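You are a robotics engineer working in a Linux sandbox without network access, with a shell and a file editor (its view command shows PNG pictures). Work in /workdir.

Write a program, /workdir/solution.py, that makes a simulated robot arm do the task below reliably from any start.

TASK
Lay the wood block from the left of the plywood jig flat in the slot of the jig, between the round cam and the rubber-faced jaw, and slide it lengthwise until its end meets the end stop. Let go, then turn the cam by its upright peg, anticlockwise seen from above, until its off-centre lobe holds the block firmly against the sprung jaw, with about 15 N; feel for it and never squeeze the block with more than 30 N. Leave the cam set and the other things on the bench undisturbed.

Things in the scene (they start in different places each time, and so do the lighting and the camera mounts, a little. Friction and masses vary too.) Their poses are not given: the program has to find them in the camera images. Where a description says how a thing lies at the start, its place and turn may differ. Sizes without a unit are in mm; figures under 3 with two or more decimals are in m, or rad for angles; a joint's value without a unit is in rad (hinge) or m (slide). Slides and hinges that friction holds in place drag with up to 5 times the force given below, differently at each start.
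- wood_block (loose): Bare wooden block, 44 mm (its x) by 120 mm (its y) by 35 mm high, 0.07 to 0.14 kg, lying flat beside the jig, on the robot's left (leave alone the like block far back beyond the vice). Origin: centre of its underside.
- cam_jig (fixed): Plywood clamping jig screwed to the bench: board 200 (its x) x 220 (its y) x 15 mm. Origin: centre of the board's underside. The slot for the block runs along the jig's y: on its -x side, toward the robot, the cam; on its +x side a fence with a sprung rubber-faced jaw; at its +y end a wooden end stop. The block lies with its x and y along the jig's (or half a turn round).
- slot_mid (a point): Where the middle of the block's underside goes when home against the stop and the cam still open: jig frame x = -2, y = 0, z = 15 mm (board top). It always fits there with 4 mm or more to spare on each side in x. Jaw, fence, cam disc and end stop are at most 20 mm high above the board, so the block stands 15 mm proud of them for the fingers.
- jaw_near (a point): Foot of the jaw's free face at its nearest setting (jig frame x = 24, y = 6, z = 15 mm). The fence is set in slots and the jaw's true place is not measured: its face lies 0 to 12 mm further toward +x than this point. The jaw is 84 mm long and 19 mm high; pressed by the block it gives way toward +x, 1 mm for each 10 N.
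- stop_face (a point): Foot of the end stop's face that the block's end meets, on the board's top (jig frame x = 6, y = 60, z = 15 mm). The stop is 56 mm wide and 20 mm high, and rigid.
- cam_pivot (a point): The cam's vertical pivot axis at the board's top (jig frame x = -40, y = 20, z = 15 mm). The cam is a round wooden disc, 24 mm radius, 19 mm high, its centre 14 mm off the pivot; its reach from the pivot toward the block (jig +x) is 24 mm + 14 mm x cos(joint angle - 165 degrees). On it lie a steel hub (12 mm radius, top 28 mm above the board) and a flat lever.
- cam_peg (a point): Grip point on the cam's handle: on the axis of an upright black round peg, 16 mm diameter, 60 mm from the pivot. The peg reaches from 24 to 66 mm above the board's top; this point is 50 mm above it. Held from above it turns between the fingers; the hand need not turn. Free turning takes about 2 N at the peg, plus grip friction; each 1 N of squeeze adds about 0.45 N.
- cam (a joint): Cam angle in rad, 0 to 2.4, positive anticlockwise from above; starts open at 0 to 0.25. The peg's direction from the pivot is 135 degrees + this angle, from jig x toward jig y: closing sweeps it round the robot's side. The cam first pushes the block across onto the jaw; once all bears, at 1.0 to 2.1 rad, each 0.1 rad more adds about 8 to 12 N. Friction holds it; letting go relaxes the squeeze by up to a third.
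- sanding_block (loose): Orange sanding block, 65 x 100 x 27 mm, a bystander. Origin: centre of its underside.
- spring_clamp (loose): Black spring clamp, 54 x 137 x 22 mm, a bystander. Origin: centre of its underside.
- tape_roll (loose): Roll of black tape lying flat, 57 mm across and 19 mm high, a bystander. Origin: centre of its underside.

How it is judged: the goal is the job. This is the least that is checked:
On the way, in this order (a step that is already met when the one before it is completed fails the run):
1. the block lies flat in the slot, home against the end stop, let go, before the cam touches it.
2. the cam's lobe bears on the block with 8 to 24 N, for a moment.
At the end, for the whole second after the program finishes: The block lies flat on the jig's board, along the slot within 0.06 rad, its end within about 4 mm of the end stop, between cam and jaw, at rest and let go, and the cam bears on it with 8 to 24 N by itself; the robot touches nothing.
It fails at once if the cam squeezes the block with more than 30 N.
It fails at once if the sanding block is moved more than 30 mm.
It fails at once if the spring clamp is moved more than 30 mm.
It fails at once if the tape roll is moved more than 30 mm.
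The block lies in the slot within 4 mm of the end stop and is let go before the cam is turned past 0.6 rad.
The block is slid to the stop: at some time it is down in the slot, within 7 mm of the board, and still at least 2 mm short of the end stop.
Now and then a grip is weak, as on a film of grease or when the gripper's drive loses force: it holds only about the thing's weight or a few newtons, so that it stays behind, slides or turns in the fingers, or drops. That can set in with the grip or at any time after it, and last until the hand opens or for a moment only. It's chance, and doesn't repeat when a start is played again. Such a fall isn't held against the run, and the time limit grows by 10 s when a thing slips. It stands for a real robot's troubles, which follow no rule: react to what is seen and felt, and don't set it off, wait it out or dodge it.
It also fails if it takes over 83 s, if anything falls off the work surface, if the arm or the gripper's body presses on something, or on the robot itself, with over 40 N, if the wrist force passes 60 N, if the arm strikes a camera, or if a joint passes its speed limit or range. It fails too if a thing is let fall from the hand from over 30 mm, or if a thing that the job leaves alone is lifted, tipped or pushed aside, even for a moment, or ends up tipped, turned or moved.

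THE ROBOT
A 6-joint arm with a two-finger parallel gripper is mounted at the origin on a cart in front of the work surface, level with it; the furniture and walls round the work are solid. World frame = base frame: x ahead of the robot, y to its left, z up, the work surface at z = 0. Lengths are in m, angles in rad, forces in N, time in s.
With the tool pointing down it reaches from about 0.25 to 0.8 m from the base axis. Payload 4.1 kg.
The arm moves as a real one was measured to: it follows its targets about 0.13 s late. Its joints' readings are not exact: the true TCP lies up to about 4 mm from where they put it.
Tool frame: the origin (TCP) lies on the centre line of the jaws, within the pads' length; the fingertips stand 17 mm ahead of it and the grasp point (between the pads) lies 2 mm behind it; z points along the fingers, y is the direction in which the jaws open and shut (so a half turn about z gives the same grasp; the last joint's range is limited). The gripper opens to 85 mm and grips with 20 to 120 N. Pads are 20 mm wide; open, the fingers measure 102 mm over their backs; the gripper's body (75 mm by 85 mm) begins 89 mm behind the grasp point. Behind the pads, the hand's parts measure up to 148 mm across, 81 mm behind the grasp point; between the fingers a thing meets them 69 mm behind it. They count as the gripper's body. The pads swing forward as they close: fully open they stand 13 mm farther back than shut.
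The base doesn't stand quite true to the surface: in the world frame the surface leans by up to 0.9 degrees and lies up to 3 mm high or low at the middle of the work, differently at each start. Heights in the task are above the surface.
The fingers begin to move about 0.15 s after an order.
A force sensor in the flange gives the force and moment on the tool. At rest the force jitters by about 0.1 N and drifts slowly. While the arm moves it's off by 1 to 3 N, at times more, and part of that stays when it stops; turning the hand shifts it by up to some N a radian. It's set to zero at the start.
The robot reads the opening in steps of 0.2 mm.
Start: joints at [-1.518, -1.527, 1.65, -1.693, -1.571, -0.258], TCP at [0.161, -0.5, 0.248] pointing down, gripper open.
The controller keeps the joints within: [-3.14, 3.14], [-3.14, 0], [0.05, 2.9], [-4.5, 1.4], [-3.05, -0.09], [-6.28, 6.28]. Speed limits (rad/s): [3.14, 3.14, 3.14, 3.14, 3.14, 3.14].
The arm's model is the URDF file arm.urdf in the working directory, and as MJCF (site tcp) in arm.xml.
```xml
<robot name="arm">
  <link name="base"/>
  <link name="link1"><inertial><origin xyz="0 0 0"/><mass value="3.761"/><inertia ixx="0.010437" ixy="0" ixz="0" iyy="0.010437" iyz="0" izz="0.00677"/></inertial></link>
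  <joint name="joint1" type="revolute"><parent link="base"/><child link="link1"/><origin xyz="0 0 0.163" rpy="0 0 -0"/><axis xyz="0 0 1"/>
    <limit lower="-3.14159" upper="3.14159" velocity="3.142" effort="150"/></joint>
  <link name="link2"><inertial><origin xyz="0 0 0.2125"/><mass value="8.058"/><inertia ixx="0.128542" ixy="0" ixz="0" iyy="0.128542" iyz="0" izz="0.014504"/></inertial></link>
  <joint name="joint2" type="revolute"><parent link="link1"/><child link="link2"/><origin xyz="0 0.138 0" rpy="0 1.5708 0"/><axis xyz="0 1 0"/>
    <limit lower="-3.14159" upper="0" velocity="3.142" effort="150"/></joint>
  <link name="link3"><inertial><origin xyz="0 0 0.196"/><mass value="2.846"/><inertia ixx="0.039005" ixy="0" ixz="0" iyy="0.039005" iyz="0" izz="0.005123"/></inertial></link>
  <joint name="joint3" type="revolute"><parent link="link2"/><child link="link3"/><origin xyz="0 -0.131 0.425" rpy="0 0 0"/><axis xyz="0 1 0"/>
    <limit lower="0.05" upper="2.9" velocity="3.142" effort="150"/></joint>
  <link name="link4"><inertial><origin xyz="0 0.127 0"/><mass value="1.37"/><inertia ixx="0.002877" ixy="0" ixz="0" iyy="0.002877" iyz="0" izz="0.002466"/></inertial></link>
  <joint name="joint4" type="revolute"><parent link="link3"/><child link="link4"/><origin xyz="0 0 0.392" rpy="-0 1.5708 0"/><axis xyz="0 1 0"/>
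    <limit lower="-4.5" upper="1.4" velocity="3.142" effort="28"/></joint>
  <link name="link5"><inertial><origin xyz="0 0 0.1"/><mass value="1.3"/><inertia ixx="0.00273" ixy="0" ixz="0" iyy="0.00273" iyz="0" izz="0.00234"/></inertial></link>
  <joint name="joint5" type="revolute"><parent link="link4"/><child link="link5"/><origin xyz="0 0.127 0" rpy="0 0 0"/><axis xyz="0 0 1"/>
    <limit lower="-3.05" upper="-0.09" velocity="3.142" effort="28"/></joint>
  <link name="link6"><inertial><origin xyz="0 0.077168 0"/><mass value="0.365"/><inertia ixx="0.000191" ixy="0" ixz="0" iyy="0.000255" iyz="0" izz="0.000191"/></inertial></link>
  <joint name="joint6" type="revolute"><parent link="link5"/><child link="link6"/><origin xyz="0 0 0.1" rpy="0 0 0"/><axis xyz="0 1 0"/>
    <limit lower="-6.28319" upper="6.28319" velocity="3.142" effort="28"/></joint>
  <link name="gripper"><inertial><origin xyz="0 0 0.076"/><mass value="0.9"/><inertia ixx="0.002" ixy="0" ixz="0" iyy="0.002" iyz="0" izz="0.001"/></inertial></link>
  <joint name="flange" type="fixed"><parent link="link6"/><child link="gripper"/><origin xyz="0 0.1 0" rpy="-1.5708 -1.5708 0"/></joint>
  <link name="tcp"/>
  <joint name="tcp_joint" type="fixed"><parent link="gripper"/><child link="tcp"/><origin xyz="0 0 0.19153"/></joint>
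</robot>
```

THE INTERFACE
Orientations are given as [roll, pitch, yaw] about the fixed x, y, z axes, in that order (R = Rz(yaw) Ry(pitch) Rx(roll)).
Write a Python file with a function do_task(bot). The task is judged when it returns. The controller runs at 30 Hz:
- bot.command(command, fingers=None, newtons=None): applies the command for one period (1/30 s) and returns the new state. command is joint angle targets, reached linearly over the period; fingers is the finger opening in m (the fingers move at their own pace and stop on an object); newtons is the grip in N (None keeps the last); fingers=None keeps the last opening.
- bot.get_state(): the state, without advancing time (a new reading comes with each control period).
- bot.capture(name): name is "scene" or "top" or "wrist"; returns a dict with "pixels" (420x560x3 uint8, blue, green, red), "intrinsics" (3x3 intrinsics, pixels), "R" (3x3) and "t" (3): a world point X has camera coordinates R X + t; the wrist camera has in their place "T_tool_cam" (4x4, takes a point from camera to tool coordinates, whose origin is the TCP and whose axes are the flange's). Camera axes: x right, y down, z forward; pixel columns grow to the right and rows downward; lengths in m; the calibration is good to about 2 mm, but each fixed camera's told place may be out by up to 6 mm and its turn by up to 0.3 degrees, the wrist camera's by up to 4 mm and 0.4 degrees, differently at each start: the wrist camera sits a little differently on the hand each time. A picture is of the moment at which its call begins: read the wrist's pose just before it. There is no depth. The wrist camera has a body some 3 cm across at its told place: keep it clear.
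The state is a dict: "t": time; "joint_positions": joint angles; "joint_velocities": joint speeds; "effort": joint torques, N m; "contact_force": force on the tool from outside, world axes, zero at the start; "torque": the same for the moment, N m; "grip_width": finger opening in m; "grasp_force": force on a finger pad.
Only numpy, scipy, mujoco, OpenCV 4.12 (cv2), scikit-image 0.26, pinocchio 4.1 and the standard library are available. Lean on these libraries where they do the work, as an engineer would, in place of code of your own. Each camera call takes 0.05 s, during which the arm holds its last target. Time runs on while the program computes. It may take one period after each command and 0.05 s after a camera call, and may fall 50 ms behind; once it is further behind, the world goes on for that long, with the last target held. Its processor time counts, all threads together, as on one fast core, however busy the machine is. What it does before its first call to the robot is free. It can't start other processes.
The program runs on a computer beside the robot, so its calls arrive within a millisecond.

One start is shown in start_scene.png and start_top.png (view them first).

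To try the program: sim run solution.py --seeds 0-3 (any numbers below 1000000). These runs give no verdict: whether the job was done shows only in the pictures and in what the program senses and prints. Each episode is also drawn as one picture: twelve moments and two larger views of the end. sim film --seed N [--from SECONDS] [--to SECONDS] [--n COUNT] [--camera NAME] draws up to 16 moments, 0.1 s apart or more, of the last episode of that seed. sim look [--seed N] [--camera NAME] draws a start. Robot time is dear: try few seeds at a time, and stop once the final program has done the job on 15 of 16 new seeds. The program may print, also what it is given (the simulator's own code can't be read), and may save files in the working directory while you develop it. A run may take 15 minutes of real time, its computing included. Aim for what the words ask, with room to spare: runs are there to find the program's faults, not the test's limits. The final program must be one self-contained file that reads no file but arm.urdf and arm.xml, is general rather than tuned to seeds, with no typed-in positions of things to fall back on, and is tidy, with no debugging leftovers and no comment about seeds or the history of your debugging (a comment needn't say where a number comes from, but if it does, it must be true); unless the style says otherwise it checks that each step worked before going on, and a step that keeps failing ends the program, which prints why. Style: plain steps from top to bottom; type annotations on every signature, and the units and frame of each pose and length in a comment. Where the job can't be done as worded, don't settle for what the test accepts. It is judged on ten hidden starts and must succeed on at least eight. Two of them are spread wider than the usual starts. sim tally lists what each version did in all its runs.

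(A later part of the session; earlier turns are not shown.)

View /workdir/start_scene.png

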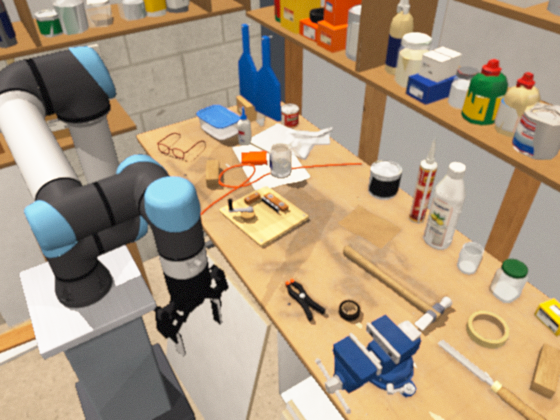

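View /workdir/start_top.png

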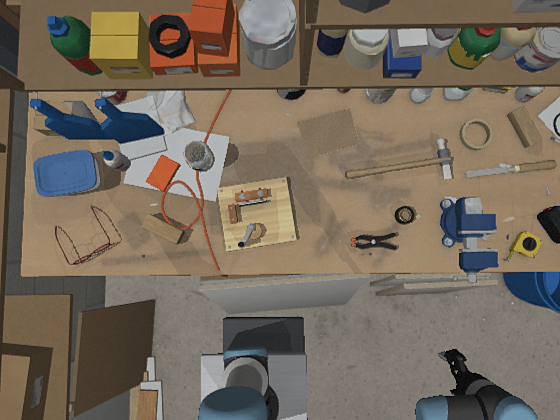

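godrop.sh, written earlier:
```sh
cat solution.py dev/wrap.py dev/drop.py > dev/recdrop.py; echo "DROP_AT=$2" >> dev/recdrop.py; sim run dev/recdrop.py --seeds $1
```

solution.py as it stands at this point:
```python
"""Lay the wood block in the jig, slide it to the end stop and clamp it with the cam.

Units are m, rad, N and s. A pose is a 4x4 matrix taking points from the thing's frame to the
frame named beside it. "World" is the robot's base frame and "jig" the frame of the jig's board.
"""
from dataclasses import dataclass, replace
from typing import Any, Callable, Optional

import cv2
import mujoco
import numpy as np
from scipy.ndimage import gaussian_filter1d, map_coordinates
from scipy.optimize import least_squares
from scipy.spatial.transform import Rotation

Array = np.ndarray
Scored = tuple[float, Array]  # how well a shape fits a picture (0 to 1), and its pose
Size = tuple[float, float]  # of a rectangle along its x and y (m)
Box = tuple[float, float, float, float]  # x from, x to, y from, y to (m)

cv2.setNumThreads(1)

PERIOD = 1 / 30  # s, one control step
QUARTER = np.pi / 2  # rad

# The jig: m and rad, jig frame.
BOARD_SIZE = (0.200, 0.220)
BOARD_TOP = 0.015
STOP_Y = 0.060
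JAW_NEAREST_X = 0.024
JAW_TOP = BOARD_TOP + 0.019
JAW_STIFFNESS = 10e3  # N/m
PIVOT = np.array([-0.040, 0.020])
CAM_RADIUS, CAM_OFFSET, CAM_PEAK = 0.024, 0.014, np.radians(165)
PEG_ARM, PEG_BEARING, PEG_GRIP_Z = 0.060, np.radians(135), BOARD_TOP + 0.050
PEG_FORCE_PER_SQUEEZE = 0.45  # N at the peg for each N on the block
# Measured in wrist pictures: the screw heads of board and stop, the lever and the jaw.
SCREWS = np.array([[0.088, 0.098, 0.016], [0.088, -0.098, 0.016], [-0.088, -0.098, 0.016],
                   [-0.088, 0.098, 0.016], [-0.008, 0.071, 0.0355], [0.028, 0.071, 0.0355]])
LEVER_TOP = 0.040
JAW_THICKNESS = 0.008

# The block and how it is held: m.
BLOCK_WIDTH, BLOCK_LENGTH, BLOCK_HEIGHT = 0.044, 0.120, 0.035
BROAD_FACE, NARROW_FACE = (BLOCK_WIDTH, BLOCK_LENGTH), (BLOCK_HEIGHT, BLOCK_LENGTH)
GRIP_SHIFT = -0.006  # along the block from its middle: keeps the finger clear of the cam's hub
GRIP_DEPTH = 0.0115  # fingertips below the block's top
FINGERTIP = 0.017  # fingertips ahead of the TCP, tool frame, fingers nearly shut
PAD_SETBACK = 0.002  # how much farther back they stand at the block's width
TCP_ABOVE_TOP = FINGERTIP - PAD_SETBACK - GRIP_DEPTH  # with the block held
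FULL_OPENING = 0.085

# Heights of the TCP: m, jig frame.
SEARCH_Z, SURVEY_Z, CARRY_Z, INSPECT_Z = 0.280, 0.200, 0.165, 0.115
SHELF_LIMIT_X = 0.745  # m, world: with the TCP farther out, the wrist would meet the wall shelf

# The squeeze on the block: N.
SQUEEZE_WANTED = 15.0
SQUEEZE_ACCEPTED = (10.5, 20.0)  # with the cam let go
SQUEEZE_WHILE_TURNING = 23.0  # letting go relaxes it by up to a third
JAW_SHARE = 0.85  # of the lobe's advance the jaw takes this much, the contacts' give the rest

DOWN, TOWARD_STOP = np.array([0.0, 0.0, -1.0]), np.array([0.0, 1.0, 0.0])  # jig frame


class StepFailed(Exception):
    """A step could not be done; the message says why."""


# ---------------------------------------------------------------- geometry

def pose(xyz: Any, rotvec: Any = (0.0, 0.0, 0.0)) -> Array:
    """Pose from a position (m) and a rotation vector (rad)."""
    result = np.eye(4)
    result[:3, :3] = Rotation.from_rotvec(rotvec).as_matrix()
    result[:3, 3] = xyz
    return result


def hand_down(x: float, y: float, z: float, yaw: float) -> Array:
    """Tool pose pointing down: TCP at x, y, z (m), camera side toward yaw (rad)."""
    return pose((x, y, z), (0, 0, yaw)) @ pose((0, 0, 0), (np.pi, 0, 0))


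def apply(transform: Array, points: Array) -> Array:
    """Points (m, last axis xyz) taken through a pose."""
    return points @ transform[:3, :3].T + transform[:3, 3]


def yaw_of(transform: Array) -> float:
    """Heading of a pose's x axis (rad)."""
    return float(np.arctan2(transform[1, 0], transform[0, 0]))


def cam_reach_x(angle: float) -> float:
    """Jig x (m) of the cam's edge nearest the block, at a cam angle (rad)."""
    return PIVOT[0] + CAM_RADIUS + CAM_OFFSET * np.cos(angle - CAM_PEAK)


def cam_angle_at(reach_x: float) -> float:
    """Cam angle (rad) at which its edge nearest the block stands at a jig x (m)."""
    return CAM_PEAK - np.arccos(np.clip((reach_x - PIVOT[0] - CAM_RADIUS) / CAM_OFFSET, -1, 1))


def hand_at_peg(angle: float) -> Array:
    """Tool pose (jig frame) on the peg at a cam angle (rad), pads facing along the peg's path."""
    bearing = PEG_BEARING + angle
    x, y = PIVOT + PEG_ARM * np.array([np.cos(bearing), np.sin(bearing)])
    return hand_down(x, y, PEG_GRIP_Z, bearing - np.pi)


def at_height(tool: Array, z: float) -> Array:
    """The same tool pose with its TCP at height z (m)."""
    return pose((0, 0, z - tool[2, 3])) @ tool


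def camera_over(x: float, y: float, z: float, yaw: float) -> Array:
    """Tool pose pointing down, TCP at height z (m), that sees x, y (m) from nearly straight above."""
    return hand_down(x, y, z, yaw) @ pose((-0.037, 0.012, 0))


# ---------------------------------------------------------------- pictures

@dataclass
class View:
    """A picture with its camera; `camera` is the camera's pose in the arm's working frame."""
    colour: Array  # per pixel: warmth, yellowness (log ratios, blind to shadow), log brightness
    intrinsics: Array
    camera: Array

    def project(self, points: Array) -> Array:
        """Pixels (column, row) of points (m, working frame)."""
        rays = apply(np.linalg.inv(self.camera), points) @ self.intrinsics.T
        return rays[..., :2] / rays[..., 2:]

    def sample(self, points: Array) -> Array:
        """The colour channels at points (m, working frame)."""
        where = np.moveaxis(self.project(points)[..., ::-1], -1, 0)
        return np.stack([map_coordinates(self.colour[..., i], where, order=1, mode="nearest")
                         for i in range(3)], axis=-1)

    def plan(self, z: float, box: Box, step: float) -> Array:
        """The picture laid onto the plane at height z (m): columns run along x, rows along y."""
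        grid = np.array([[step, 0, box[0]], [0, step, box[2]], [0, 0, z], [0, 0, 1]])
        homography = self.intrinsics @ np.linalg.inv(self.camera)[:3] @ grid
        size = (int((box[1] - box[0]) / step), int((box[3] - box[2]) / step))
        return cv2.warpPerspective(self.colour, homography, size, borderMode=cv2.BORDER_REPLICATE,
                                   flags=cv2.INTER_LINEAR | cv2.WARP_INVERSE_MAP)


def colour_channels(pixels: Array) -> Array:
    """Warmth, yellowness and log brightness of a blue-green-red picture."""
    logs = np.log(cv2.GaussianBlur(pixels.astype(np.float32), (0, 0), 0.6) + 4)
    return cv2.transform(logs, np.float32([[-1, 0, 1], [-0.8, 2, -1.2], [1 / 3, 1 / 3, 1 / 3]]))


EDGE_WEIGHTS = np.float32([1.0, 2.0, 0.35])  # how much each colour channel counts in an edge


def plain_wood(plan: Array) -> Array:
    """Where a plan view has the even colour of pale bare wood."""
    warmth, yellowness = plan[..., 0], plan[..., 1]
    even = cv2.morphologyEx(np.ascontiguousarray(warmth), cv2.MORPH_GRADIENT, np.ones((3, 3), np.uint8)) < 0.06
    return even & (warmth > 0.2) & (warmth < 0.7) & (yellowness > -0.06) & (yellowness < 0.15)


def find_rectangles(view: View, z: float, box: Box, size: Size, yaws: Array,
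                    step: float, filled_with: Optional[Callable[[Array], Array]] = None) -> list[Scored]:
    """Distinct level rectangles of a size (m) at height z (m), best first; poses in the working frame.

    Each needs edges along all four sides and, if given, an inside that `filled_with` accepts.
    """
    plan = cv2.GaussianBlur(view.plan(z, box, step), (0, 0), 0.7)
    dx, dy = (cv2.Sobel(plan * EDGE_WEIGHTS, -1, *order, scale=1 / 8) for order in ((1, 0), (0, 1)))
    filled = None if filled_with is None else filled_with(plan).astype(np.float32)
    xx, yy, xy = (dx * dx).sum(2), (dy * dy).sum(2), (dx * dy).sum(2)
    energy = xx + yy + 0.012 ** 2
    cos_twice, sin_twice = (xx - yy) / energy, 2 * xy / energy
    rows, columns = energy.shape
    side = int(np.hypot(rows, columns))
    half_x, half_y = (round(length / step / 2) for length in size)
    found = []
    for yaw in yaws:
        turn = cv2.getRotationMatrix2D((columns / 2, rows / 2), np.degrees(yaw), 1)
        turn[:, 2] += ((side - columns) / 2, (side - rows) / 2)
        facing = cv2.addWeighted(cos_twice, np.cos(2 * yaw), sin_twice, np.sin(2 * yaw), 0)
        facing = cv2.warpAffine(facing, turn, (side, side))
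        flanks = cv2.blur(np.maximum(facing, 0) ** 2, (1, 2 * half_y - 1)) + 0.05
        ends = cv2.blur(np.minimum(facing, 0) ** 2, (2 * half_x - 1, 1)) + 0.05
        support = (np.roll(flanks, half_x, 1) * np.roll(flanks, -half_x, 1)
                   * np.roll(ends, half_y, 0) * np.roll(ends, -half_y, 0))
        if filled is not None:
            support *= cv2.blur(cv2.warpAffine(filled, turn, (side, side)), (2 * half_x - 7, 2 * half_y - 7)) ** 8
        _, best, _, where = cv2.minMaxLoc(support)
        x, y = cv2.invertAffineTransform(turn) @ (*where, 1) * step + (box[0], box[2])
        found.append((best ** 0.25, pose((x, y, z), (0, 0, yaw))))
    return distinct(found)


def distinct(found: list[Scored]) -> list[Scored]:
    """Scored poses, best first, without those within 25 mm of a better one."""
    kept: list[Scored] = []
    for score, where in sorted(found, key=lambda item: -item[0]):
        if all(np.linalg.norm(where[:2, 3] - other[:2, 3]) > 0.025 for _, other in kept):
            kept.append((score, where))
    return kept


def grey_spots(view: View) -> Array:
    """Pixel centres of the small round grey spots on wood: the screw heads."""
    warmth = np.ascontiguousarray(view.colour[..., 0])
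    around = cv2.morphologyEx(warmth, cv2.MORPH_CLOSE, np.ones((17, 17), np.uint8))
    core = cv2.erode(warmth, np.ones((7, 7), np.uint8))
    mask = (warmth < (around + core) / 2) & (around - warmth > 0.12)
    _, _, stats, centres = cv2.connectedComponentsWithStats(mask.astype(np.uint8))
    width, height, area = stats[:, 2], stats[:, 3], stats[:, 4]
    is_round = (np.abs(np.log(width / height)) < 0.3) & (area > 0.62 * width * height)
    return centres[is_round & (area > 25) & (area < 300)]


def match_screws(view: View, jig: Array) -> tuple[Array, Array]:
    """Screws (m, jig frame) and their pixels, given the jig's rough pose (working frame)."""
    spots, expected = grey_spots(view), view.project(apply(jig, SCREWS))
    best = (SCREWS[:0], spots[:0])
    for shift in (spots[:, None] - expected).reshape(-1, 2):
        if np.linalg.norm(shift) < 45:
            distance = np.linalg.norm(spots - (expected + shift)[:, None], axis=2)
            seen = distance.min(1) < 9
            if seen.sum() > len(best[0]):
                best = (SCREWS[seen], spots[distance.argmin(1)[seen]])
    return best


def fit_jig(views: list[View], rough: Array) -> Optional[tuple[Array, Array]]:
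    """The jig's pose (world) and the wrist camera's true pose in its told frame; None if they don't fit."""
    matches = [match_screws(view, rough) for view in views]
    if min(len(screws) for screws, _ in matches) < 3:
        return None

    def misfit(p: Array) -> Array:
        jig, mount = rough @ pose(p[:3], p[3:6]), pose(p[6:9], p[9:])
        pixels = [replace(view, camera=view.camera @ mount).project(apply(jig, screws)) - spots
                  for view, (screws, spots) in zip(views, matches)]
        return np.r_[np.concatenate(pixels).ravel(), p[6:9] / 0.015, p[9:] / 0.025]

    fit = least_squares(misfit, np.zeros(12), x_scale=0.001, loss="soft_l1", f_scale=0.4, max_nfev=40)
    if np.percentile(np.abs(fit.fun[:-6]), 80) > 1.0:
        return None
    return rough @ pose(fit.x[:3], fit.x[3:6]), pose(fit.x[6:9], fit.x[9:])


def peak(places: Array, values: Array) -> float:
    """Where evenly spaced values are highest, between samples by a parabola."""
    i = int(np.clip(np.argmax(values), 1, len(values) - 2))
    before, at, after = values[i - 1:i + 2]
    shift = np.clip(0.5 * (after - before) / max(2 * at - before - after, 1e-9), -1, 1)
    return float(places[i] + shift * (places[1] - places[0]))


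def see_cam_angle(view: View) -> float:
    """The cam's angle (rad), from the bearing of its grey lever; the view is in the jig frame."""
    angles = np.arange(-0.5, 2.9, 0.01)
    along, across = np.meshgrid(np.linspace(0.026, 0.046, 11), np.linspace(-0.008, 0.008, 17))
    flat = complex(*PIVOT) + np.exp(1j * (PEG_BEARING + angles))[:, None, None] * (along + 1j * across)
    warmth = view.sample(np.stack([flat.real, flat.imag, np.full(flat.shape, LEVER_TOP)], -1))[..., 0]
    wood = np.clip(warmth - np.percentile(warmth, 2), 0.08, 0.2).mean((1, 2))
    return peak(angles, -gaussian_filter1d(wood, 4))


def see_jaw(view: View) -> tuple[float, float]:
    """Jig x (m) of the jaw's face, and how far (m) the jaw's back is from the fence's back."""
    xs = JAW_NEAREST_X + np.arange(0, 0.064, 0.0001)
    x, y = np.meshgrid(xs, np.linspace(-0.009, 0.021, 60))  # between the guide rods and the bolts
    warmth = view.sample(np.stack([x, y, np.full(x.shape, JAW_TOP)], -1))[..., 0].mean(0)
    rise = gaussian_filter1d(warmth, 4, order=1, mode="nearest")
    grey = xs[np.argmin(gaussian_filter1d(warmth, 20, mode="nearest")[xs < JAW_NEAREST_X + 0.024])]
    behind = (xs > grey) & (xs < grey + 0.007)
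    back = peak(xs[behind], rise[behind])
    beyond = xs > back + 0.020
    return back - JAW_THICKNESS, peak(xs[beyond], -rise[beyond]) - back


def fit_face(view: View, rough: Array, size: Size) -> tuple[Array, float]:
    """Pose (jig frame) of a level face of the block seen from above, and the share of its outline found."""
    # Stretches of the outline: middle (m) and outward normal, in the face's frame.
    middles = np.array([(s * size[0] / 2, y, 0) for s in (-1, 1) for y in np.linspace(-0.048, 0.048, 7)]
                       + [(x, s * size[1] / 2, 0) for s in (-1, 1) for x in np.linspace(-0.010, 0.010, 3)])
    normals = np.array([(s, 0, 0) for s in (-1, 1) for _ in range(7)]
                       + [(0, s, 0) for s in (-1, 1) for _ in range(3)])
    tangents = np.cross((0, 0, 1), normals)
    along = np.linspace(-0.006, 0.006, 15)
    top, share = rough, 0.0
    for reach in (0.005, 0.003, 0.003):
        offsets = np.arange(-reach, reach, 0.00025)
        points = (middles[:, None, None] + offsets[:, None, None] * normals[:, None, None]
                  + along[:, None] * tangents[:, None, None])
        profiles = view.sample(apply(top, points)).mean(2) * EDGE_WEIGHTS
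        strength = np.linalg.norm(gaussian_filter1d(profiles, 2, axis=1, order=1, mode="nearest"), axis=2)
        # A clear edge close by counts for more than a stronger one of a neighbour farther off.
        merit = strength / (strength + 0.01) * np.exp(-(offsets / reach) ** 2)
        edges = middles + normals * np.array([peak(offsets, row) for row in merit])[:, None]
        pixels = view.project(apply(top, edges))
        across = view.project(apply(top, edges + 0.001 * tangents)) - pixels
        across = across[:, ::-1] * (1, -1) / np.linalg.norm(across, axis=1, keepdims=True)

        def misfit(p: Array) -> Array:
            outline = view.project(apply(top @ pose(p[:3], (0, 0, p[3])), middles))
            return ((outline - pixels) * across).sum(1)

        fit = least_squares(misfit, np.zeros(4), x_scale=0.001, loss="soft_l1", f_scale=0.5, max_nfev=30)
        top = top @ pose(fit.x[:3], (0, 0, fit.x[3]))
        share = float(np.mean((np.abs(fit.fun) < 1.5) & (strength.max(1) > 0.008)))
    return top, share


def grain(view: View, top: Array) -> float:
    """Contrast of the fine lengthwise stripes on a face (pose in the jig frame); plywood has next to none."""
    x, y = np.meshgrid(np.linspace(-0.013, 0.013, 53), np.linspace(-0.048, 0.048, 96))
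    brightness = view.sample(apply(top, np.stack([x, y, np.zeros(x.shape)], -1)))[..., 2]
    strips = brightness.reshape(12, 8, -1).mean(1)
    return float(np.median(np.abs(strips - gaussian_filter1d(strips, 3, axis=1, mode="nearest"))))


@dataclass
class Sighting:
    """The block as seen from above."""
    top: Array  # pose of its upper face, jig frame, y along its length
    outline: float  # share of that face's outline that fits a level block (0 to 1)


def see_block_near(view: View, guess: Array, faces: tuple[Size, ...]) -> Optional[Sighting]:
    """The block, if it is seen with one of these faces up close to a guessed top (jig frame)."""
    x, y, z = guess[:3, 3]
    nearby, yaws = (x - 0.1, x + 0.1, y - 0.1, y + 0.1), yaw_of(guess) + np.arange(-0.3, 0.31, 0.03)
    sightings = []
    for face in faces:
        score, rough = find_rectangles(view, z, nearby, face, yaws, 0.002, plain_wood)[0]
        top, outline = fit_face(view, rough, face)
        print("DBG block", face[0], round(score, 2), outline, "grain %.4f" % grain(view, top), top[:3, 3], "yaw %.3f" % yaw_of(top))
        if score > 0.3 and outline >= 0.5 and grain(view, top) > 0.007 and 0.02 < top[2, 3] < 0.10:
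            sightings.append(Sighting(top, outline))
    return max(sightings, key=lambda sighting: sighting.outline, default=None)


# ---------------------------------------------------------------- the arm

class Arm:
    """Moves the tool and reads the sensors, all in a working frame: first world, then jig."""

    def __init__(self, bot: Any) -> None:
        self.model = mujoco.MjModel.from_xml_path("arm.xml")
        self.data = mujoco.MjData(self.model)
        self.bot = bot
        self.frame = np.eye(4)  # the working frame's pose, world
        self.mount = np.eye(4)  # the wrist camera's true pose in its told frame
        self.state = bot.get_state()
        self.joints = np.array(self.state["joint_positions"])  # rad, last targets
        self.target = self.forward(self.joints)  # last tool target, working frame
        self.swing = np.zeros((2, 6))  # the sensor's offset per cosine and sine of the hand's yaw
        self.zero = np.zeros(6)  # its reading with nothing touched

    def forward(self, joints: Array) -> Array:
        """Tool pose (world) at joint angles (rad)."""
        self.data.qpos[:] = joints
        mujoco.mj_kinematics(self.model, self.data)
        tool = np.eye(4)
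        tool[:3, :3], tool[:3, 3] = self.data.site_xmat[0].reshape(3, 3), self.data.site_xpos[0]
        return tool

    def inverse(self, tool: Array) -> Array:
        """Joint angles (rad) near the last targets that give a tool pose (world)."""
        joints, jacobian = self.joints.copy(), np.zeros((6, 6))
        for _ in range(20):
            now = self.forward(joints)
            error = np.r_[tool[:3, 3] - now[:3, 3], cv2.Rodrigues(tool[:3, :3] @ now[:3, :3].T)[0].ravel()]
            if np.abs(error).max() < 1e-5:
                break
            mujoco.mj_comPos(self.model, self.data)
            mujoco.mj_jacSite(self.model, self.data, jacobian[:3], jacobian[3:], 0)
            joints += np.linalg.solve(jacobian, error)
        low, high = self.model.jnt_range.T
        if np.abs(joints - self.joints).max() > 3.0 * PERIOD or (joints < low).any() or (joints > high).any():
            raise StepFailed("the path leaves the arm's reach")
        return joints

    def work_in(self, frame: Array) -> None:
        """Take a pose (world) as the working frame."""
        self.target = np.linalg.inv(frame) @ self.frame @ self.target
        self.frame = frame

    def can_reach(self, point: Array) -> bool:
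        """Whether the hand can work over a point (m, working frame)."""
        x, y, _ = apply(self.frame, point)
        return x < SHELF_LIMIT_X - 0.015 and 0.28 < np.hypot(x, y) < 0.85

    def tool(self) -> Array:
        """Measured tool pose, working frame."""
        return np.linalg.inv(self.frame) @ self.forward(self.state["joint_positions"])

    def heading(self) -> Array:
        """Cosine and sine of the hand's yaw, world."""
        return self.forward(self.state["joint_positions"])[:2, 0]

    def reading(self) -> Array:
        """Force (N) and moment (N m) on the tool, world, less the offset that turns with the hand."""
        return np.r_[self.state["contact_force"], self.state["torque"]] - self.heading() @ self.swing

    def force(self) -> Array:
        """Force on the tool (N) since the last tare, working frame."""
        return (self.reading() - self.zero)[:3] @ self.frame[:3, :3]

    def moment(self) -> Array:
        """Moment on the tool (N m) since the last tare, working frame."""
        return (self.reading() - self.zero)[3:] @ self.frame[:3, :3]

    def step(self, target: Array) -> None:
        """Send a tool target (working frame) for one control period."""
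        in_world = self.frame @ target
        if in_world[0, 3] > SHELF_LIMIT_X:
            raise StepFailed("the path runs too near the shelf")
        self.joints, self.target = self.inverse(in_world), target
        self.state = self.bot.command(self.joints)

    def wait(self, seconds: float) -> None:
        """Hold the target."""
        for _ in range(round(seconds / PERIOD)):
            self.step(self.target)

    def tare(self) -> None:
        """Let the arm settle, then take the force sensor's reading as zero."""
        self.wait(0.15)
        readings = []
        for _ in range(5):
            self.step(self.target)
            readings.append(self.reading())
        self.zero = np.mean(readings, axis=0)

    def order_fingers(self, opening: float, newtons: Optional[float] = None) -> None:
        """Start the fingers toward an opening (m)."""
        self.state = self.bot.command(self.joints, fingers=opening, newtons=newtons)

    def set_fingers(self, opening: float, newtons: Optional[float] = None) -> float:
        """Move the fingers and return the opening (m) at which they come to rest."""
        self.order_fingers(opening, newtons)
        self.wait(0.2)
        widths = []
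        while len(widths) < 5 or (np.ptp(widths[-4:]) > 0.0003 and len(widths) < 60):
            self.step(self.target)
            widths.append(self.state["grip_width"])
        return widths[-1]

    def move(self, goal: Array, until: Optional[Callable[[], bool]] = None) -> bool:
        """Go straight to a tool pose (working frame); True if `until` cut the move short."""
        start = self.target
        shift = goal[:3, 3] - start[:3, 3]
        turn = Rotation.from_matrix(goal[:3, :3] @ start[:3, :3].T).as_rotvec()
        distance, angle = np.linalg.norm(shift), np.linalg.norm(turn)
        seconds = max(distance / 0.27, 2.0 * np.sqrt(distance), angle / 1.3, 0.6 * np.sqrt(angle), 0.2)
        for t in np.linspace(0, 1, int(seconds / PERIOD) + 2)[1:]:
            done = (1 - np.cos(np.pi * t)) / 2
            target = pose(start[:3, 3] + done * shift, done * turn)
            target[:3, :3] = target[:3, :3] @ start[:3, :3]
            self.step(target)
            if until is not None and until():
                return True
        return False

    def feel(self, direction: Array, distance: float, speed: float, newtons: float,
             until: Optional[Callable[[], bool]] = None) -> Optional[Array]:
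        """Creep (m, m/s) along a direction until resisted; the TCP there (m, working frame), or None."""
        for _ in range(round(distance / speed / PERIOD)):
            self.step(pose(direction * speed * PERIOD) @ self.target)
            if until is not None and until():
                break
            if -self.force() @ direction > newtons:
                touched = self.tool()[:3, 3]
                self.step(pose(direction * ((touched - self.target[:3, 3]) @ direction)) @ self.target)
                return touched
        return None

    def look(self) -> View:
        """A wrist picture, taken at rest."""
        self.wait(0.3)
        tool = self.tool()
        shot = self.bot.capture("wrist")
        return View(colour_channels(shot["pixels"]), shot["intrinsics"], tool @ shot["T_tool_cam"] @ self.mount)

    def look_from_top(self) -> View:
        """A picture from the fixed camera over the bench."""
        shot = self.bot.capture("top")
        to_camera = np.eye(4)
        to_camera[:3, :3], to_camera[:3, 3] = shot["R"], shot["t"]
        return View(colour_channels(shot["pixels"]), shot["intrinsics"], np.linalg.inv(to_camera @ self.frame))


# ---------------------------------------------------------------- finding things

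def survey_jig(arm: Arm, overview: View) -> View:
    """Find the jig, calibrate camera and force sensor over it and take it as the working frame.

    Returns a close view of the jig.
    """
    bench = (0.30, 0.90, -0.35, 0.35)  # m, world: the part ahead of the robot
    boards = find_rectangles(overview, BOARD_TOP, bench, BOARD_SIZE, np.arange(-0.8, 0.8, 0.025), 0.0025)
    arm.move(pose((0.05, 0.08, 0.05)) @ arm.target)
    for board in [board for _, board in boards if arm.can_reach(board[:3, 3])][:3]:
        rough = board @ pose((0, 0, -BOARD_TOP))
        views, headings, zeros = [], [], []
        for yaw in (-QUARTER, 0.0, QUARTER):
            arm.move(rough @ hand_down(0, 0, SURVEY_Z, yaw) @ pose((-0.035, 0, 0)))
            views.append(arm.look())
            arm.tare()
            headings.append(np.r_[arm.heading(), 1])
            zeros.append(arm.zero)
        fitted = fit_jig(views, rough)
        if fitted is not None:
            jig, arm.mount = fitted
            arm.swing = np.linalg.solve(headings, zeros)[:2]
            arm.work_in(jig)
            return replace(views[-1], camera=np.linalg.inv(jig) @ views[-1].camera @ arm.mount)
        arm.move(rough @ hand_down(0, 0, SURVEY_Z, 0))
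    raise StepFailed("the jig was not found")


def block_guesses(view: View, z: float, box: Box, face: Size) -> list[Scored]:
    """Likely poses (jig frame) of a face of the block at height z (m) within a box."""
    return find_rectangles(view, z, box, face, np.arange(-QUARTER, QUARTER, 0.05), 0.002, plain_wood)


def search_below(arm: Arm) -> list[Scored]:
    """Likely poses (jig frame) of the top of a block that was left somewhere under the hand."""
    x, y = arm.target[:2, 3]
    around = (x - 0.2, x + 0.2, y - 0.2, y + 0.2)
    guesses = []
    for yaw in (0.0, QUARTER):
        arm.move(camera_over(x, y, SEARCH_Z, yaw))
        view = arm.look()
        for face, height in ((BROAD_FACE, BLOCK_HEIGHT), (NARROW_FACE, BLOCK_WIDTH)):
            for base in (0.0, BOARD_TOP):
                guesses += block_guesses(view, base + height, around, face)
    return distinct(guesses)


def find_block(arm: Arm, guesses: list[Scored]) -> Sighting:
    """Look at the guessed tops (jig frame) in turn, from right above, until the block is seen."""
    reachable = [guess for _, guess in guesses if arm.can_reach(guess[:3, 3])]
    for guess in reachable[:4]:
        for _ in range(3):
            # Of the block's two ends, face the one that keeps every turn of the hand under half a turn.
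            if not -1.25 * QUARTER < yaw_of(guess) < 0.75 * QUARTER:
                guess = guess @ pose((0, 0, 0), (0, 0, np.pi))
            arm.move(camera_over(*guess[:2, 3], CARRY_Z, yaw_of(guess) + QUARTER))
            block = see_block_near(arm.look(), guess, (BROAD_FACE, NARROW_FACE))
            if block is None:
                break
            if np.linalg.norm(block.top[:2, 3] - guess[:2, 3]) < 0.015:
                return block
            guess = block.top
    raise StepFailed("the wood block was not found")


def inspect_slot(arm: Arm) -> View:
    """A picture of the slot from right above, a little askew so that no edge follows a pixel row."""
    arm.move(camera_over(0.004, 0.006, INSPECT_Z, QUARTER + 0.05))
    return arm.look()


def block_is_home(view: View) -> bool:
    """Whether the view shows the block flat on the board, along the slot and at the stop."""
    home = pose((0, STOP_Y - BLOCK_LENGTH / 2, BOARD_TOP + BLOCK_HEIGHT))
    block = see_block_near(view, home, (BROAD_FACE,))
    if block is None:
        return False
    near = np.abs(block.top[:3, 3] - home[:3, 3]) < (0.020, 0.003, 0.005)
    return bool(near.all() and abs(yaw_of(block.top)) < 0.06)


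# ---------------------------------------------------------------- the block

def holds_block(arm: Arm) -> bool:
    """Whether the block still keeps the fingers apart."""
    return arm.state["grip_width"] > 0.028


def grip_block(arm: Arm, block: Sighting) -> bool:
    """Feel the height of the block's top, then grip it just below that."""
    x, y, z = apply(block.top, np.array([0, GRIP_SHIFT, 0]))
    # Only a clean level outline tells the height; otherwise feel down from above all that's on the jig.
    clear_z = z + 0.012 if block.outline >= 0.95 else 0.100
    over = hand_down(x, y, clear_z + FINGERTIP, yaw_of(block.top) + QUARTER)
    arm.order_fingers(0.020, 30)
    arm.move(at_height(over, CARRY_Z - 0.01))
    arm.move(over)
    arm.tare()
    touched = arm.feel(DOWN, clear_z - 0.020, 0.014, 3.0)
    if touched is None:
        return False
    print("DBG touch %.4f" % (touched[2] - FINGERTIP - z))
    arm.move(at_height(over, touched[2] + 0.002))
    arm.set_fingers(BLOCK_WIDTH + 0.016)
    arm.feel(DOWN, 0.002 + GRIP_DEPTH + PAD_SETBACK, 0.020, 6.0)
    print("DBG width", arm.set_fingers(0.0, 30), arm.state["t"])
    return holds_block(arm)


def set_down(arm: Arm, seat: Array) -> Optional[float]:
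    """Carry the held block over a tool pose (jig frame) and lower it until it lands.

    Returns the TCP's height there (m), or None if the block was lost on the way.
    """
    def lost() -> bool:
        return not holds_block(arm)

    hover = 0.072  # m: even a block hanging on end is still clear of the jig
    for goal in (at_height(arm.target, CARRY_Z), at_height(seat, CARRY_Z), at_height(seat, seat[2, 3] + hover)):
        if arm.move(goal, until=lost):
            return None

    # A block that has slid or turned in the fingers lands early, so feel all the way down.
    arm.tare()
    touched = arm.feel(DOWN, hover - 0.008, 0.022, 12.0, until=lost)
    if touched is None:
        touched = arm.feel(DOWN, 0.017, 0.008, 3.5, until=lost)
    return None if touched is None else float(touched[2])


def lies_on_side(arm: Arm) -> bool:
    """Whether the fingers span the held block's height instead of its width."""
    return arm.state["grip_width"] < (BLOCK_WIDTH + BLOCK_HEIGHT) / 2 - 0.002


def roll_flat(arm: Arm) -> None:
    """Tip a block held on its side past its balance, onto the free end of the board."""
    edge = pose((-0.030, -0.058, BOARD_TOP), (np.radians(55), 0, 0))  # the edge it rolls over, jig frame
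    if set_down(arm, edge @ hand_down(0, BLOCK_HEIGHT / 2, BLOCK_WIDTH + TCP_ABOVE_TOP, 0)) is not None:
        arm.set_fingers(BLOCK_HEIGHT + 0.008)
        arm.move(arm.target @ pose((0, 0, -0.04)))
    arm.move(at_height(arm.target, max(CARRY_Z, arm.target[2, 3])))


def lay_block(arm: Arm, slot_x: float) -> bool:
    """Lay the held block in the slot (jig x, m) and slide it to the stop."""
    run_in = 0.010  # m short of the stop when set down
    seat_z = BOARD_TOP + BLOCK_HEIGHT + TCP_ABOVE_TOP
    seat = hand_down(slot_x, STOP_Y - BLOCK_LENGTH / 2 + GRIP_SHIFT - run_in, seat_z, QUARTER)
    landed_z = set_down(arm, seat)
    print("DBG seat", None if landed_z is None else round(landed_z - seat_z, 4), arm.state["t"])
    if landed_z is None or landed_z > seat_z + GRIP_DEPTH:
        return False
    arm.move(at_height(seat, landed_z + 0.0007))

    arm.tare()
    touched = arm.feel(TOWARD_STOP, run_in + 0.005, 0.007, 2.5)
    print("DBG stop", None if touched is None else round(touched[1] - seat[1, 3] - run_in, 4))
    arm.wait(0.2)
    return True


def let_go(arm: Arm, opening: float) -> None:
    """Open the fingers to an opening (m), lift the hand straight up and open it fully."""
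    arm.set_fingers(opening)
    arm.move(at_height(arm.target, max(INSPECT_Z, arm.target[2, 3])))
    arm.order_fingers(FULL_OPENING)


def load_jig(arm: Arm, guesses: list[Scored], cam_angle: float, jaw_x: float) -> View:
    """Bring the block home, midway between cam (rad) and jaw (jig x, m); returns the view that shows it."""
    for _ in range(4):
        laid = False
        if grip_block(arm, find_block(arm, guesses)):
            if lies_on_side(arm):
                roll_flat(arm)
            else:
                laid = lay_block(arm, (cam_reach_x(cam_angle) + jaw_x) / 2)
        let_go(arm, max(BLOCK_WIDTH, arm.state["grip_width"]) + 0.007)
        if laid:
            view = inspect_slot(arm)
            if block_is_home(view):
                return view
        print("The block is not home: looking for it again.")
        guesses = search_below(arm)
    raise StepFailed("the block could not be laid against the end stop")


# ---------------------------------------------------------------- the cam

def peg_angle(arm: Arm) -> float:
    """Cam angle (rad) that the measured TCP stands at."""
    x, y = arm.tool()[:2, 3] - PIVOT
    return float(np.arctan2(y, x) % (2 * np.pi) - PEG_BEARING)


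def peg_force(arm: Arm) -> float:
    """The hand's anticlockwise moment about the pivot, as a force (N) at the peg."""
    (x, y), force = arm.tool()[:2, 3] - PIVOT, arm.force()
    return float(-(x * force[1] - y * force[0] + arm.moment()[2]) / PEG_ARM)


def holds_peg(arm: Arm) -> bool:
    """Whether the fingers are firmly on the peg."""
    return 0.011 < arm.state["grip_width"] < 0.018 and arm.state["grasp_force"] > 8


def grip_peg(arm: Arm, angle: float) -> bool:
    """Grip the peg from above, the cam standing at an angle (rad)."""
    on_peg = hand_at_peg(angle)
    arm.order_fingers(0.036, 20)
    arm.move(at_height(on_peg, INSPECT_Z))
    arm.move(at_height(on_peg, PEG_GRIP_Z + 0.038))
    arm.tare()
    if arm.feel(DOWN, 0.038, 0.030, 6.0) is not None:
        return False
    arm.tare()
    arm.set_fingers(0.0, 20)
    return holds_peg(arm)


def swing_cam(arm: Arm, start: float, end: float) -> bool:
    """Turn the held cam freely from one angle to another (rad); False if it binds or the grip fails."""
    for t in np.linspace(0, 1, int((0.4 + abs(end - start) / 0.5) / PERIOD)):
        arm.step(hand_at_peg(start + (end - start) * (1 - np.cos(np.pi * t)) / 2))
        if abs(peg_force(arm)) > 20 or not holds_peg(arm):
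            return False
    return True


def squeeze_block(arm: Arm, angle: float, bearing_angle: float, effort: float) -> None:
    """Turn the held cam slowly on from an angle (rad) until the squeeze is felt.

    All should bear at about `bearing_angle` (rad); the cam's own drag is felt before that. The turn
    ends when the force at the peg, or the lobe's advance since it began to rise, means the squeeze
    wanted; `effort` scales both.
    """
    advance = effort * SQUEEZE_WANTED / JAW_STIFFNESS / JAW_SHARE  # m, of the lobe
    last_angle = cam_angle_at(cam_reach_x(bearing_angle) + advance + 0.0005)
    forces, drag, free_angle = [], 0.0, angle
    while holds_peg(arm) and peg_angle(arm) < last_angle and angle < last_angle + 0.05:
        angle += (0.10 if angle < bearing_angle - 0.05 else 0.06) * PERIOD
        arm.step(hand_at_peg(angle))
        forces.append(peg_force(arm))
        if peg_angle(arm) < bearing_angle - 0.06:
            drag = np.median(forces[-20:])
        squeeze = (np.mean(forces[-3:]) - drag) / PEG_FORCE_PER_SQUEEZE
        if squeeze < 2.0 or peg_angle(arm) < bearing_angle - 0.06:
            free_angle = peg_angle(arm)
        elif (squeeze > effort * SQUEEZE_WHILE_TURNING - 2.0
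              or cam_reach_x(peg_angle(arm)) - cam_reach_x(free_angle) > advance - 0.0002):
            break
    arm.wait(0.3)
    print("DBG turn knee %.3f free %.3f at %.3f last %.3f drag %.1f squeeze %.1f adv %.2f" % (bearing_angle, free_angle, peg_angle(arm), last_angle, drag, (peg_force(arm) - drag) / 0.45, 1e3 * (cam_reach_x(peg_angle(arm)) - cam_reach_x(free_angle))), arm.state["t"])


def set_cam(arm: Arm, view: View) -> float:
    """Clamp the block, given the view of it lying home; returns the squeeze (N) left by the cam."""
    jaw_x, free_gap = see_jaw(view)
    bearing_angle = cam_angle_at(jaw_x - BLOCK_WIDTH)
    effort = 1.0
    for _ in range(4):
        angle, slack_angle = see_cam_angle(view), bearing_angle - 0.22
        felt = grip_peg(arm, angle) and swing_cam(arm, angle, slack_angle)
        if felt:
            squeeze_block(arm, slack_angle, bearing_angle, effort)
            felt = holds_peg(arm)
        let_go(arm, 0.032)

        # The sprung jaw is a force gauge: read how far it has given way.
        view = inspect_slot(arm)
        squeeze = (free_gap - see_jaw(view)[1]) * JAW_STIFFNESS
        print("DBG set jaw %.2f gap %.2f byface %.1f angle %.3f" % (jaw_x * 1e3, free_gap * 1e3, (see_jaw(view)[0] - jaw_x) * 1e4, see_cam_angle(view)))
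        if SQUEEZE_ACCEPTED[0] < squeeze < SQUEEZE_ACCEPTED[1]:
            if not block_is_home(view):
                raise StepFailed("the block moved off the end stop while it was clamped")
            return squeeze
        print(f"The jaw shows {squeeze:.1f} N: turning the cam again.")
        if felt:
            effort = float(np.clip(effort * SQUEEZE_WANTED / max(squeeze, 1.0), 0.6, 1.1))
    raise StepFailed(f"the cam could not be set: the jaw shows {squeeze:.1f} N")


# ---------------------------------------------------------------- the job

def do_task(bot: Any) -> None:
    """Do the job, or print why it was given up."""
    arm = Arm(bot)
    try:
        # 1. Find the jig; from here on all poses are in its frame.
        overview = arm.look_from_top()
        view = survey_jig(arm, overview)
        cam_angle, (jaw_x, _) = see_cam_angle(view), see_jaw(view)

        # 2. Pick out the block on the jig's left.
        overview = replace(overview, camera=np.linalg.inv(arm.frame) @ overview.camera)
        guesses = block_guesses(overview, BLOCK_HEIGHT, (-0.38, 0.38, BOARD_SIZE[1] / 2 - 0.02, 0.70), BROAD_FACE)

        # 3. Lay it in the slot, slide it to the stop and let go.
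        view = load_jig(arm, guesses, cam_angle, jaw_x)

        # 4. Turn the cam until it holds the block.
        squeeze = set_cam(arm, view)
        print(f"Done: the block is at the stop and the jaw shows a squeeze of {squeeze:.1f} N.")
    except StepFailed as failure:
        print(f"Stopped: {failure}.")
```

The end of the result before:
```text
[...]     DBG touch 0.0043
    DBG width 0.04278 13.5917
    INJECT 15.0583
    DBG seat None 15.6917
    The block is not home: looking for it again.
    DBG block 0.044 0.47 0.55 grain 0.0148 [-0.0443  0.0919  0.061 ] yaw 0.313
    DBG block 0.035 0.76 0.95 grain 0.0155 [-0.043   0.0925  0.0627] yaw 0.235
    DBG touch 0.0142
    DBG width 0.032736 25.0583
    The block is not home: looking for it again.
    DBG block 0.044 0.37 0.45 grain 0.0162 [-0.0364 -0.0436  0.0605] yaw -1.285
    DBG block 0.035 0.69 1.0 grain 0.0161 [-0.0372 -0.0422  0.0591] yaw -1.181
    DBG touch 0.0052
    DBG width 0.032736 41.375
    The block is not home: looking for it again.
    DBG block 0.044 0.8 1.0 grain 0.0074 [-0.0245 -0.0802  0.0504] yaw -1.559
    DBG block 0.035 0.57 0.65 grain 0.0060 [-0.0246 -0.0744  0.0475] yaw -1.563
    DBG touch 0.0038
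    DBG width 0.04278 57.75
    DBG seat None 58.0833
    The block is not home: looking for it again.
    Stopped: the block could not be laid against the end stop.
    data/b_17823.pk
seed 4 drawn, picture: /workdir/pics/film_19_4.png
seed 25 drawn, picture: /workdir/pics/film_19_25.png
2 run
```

```bash
cd /workdir; python3 -c "
exec(open('dev/ld.py').read())
b=load(17823);trace(b,57.5,58.3,2);trace(b,28,32,5)
"; sim film --seed 4 --from 25 --to 33.5 --n 12 --camera wrist
```

```text
57.52 [-30.51 -80.23  58.08] [-30.47 -80.23  57.9 ] [ 4.61 -0.91  0.4 ] 58.6 0.0
57.58 [-30.49 -80.23  57.95] [-30.47 -80.23  57.9 ] [ 4.66 -0.61  0.17] 49.1 0.0
57.65 [-30.29 -80.29  58.3 ] [-30.47 -80.23  57.9 ] [ 4.28 -0.91  3.41] 42.8 32.4
57.72 [-30.3  -80.28  58.24] [-30.47 -80.23  57.9 ] [ 3.85 -0.61  3.9 ] 42.8 32.3
57.78 [-30.3  -80.28  58.25] [-30.47 -80.23  58.56] [ 4.78 -0.82  2.34] 42.8 32.1
57.85 [-30.5  -80.24  58.48] [-30.48 -80.23  63.74] [ 4.87 -0.84 -1.74] 43.2 29.0
57.92 [-30.75 -80.2   61.09] [-30.47 -80.23  73.59] [ 5.13 -1.43 -1.42] 44.8 3.0
57.98 [-30.78 -80.17  67.78] [-30.47 -80.23  87.14] [ 4.9  -1.01 -2.33] 44.8 2.1
58.05 [-30.68 -80.19  78.46] [-30.47 -80.23 103.07] [ 5.14 -0.11 -1.18] 32.9 0.0
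58.12 [-30.5  -80.24  92.24] [-30.47 -80.23 111.45] [ 4.57 -1.13 -1.21] 16.9 0.0
58.18 [-29.93 -80.3  104.3 ] [-30.47 -80.23 111.45] [ 4.15 -1.27  2.05] 1.5 0.0
58.25 [-29.99 -80.29 109.37] [-30.47 -80.23 111.45] [ 4.21 -0.92  0.08] 1.5 0.0
28.02 [-30.01 -86.89 127.72] [-30.   -86.87 125.65] [ 4.29 -1.12 -5.11] 32.7 30.9
28.19 [-30.04 -86.89 124.4 ] [-30.   -86.87 121.98] [ 4.33 -1.02 -5.23] 32.7 30.9
28.36 [-30.04 -86.88 120.76] [-30.   -86.87 118.31] [ 4.52 -1.46 -4.83] 32.7 30.9
28.52 [-30.04 -86.89 117.09] [-30.   -86.87 114.65] [ 4.35 -1.36 -4.99] 32.7 30.9
28.69 [-30.05 -86.88 113.42] [-30.   -86.87 110.98] [ 4.34 -1.47 -4.56] 32.7 30.9
28.86 [-30.05 -86.88 109.75] [-30.   -86.87 107.31] [ 4.35 -0.94 -5.03] 32.7 30.9
29.02 [-30.05 -86.88 106.09] [-30.   -86.87 103.65] [ 4.22 -0.69 -5.  ] 32.7 30.9
29.19 [-30.04 -86.88 102.42] [-30.   -86.87  99.98] [ 4.09 -1.09 -4.95] 32.7 30.9
29.36 [-30.05 -86.88  98.76] [-30.   -86.87  96.31] [ 4.29 -0.96 -5.16] 32.7 30.9
29.52 [-30.05 -86.88  95.09] [-30.   -86.87  92.65] [ 4.09 -1.48 -5.26] 32.7 30.9
29.69 [-30.05 -86.88  91.42] [-30.   -86.87  88.98] [ 4.67 -1.28 -5.1 ] 32.7 30.9
29.86 [-30.05 -86.89  87.76] [-30.   -86.87  85.31] [ 4.4  -1.16 -4.8 ] 32.7 30.9
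30.02 [-30.05 -86.88  84.09] [-30.   -86.87  81.65] [ 4.57 -1.51 -4.74] 32.7 30.9
30.19 [-30.05 -86.88  80.42] [-30.   -86.87  77.98] [ 4.41 -1.06 -4.81] 32.7 30.9
30.36 [-30.05 -86.89  76.76] [-30.   -86.87  74.31] [ 4.29 -0.37 -5.29] 32.7 30.9
30.52 [-30.04 -86.87  73.13] [-30.   -86.87  70.65] [ 3.12 -1.27 -2.32] 32.7 31.1
30.69 [-30.09 -86.82  70.69] [-30.01 -86.87  71.42] [-2.96 -3.3   7.96] 32.7 32.5
30.86 [-29.93 -86.86  71.52] [-30.01 -86.87  71.42] [ 4.33 -0.63 -4.5 ] 38.7 0.2
31.02 [-30.   -86.87  71.42] [-30.01 -86.87  71.42] [ 4.24 -0.82 -4.32] 43.0 0.0
31.19 [-30.12 -88.06  72.27] [-30.   -95.06  77.16] [ 4.7  -0.19 -4.89] 43.0 0.0
31.36 [ -30.03 -101.83   81.9 ] [ -30.   -114.84   91.  ] [ 4.27 -0.95 -4.69] 43.0 0.0
31.52 [ -29.8  -116.99   92.52] [ -30.   -119.64   97.05] [ 4.5  -1.74 -4.35] 43.0 0.0
31.69 [ -30.12 -119.45  104.3 ] [ -30.   -119.64  122.79] [ 4.03 -1.12 -5.41] 43.0 0.0
31.86 [ -29.9  -119.65  133.5 ] [ -30.   -119.64  154.66] [ 4.46 -1.13 -5.  ] 43.0 0.0
picture: /workdir/pics/part_1_4.png
```

View /workdir/pics/part_1_4.png

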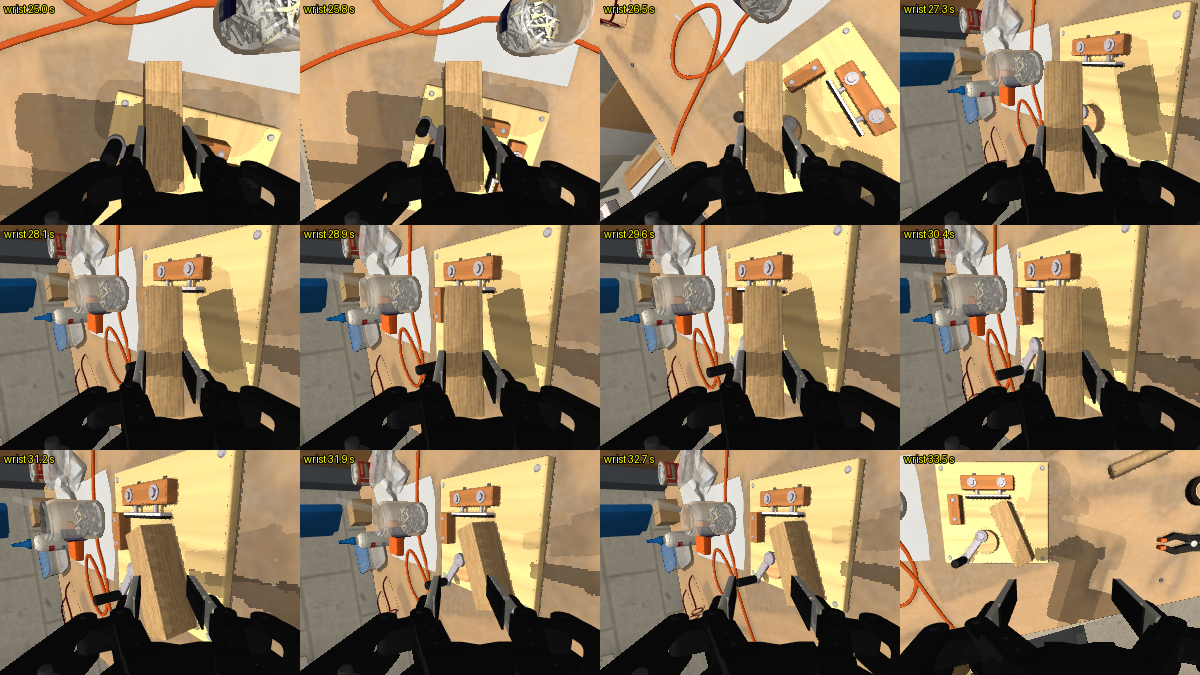

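```bash
cd /workdir; cat dev/edh.py > dev/ed6.py; cat >> dev/ed6.py <<'E'
rep('''    print("DBG width", arm.set_fingers(0.0, 30), arm.state["t"])
    return holds_block(arm)''','''    arm.set_fingers(0.0, 30)
    return holds_block(arm) and arm.state["grasp_force"] > 10''')
s=''.join(l for l in s.splitlines(True) if 'print("DBG' not in l)
rep("grain(view, top) > 0.007","grain(view, top) > 0.0055")
rep('''    # Only a clean level outline tells the height; otherwise feel down from above all that's on the jig.
    clear_z = z + 0.012 if block.outline >= 0.95 else 0.100
''','''    # The height seen is trusted only for a block flat on bench or board; else feel from above it all.
    flat = block.outline >= 0.9 and min(abs(z - BLOCK_HEIGHT - base) for base in (0, BOARD_TOP)) < 0.002
    clear_z = z + 0.012 if flat else 0.100
''')
rep("(-0.030, -0.058, BOARD_TOP)","(-0.030, -0.062, BOARD_TOP)")
rep("    for _ in range(4):\n        laid","    for _ in range(6):\n        laid")
rep('''    touched = arm.feel(TOWARD_STOP, run_in + 0.005, 0.007, 2.5)
''','''    arm.feel(TOWARD_STOP, run_in + 0.005, 0.007, 2.5)
''')
rep('''"""Lay the held block in the slot (jig x, m) and slide it to the stop."""''','''"""Lay the held block in the slot (jig x, m) and slide it to the stop; False if it didn't seat."""''')
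rep("(around - warmth > 0.12)","(around - warmth > 0.09)")
rep('''    def set_fingers(self, opening: float, newtons: Optional[float] = None) -> float:
        """Move the fingers and return the opening (m) at which they come to rest."""''','''    def set_fingers(self, opening: float, newtons: Optional[float] = None) -> None:
        """Move the fingers toward an opening (m) and wait until they come to rest."""''')
rep("        return widths[-1]\n","")
between("def squeeze_block","# ------",'''def squeeze_block(arm: Arm, angle: float, bearing_angle: float, effort: float) -> float:
    """Turn the held cam slowly on from an angle (rad) and return the squeeze (N) felt at the end.

    All should bear at about `bearing_angle` (rad); the cam's own drag is felt before that. The turn
    ends when the rise in force, or the lobe's advance since the rise began, means the squeeze wanted;
    `effort` scales both. It never goes much beyond where the jaw's place says that must be.
    """
    advance = effort * SQUEEZE_WANTED / JAW_STIFFNESS / JAW_SHARE  # m, of the lobe
    last_angle = cam_angle_at(cam_reach_x(bearing_angle) + advance + 0.0005)
    late_squeeze, late_advance = 2.0, 0.0002  # N and m that the lagging arm adds after the turn ends
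    forces, drag, free_angle = [], 0.0, angle
    while holds_peg(arm) and peg_angle(arm) < last_angle and angle < last_angle + 0.05:
        angle += (0.10 if angle < bearing_angle - 0.05 else 0.06) * PERIOD
        arm.step(hand_at_peg(angle))
        forces.append(peg_force(arm))
        slack = peg_angle(arm) < bearing_angle - 0.06
        if slack:
            drag = float(np.median(forces[-20:]))
        squeeze = (np.mean(forces[-3:]) - drag) / PEG_FORCE_PER_SQUEEZE
        if slack or squeeze < 2.0:
            free_angle = peg_angle(arm)
        elif (squeeze + late_squeeze > effort * SQUEEZE_WHILE_TURNING
              or cam_reach_x(peg_angle(arm)) - cam_reach_x(free_angle) + late_advance > advance):
            break
    arm.wait(0.3)
    return (peg_force(arm) - drag) / PEG_FORCE_PER_SQUEEZE


def set_cam(arm: Arm, view: View) -> float:
    """Clamp the block, given the view of it lying home; returns the squeeze (N) left by the cam."""
    jaw_x, free_spacing = see_jaw(view)
    bearing_angle = cam_angle_at(jaw_x - BLOCK_WIDTH)
    slack_angle = bearing_angle - 0.22  # rad: every try feels its way up from here
    effort = 1.0
    for _ in range(5):
        angle = see_cam_angle(view)
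        turned = grip_peg(arm, angle) and swing_cam(arm, angle, slack_angle)
        if turned:
            print(f"Felt a squeeze of {squeeze_block(arm, slack_angle, bearing_angle, effort):.1f} N.")
            turned = holds_peg(arm)
        let_go(arm, 0.032)

        # The sprung jaw is a force gauge: read how far it has given way.
        view = inspect_slot(arm)
        squeeze = (free_spacing - see_jaw(view)[1]) * JAW_STIFFNESS
        if SQUEEZE_ACCEPTED[0] < squeeze < SQUEEZE_ACCEPTED[1]:
            if not block_is_home(view):
                raise StepFailed("the block moved off the end stop while it was clamped")
            return squeeze
        print(f"The jaw shows {squeeze:.1f} N: turning the cam again.")
        if turned:
            effort = float(np.clip(effort * SQUEEZE_WANTED / max(squeeze, 1.0), 0.6, 1.1))
    raise StepFailed(f"the cam could not be set: the jaw shows {squeeze:.1f} N")


''')
rep('''        guesses = block_guesses(overview, BLOCK_HEIGHT, (-0.38, 0.38, BOARD_SIZE[1] / 2 - 0.02, 0.70), BROAD_FACE)''','''        left_of_jig = (-0.38, 0.38, BOARD_SIZE[1] / 2 - 0.02, 0.70)  # m, jig frame
        guesses = block_guesses(overview, BLOCK_HEIGHT, left_of_jig, BROAD_FACE)''')
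open('solution.py','w').write(s)
E
python3 dev/ed6.py; python3 -c "
exec(open('dev/ld.py').read())
for f in sorted(glob.glob('data/b_*')):
  o=pickle.load(open(f,'rb'));print(f,[len(match_screws(view(o,i),np.eye(4))[0]) for i in (1,2,3)])
"
cat > dev/weak.py <<'E'

# Development only: the first turn stops far too early, so the correction path runs.
_sq = squeeze_block; _n = [0]
def squeeze_block(arm, a, b, e):
    _n[0] += 1
    return _sq(arm, a, b, 0.45 if _n[0] == 1 else e)
E
cat solution.py dev/wrap.py dev/weak.py > dev/recweak.py; sim run dev/recweak.py --seeds 23; sh dev/godrop.sh 3 "{59287:125}"; awk 'length>110{print FILENAME": "FNR}' solution.py
```

```text
data/b_17356.pk [5, 6, 4]
data/b_17823.pk [5, 6, 5]
data/b_4473.pk [5, 6, 5]
data/b_52414.pk [5, 6, 5]
data/b_59287.pk [5, 6, 5]
data/b_70953.pk [5, 5, 5]
seed 23: ran (62.95 s, 0.87 s of it while the program computed)
  peaks (forces smoothed over 0.04 s; joint_speed as a share of its limit): {'wrist_N': 20.14, 'joint_speed': 0.67}
  printed:
    The block is not home: looking for it again.
    Felt a squeeze of 9.6 N.
    The jaw shows 5.4 N: turning the cam again.
    Felt a squeeze of 25.8 N.
    Done: the block is at the stop and the jaw shows a squeeze of 16.5 N.
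    data/b_70953.pk
seed 23 drawn, picture: /workdir/pics/film_20_23.png
1 run
seed 3: ran (53.4 s, 1.23 s of it while the program computed)
  peaks (forces smoothed over 0.04 s; joint_speed as a share of its limit): {'wrist_N': 17.48, 'joint_speed': 0.66}
  printed:
    INJECT 17.55
    The block is not home: looking for it again.
    Felt a squeeze of 20.4 N.
    Done: the block is at the stop and the jaw shows a squeeze of 15.3 N.
    data/b_59287.pk
seed 3 drawn, picture: /workdir/pics/film_21_3.png
1 run
solution.py: 163
solution.py: 193
solution.py: 484
solution.py: 491
solution.py: 613
```

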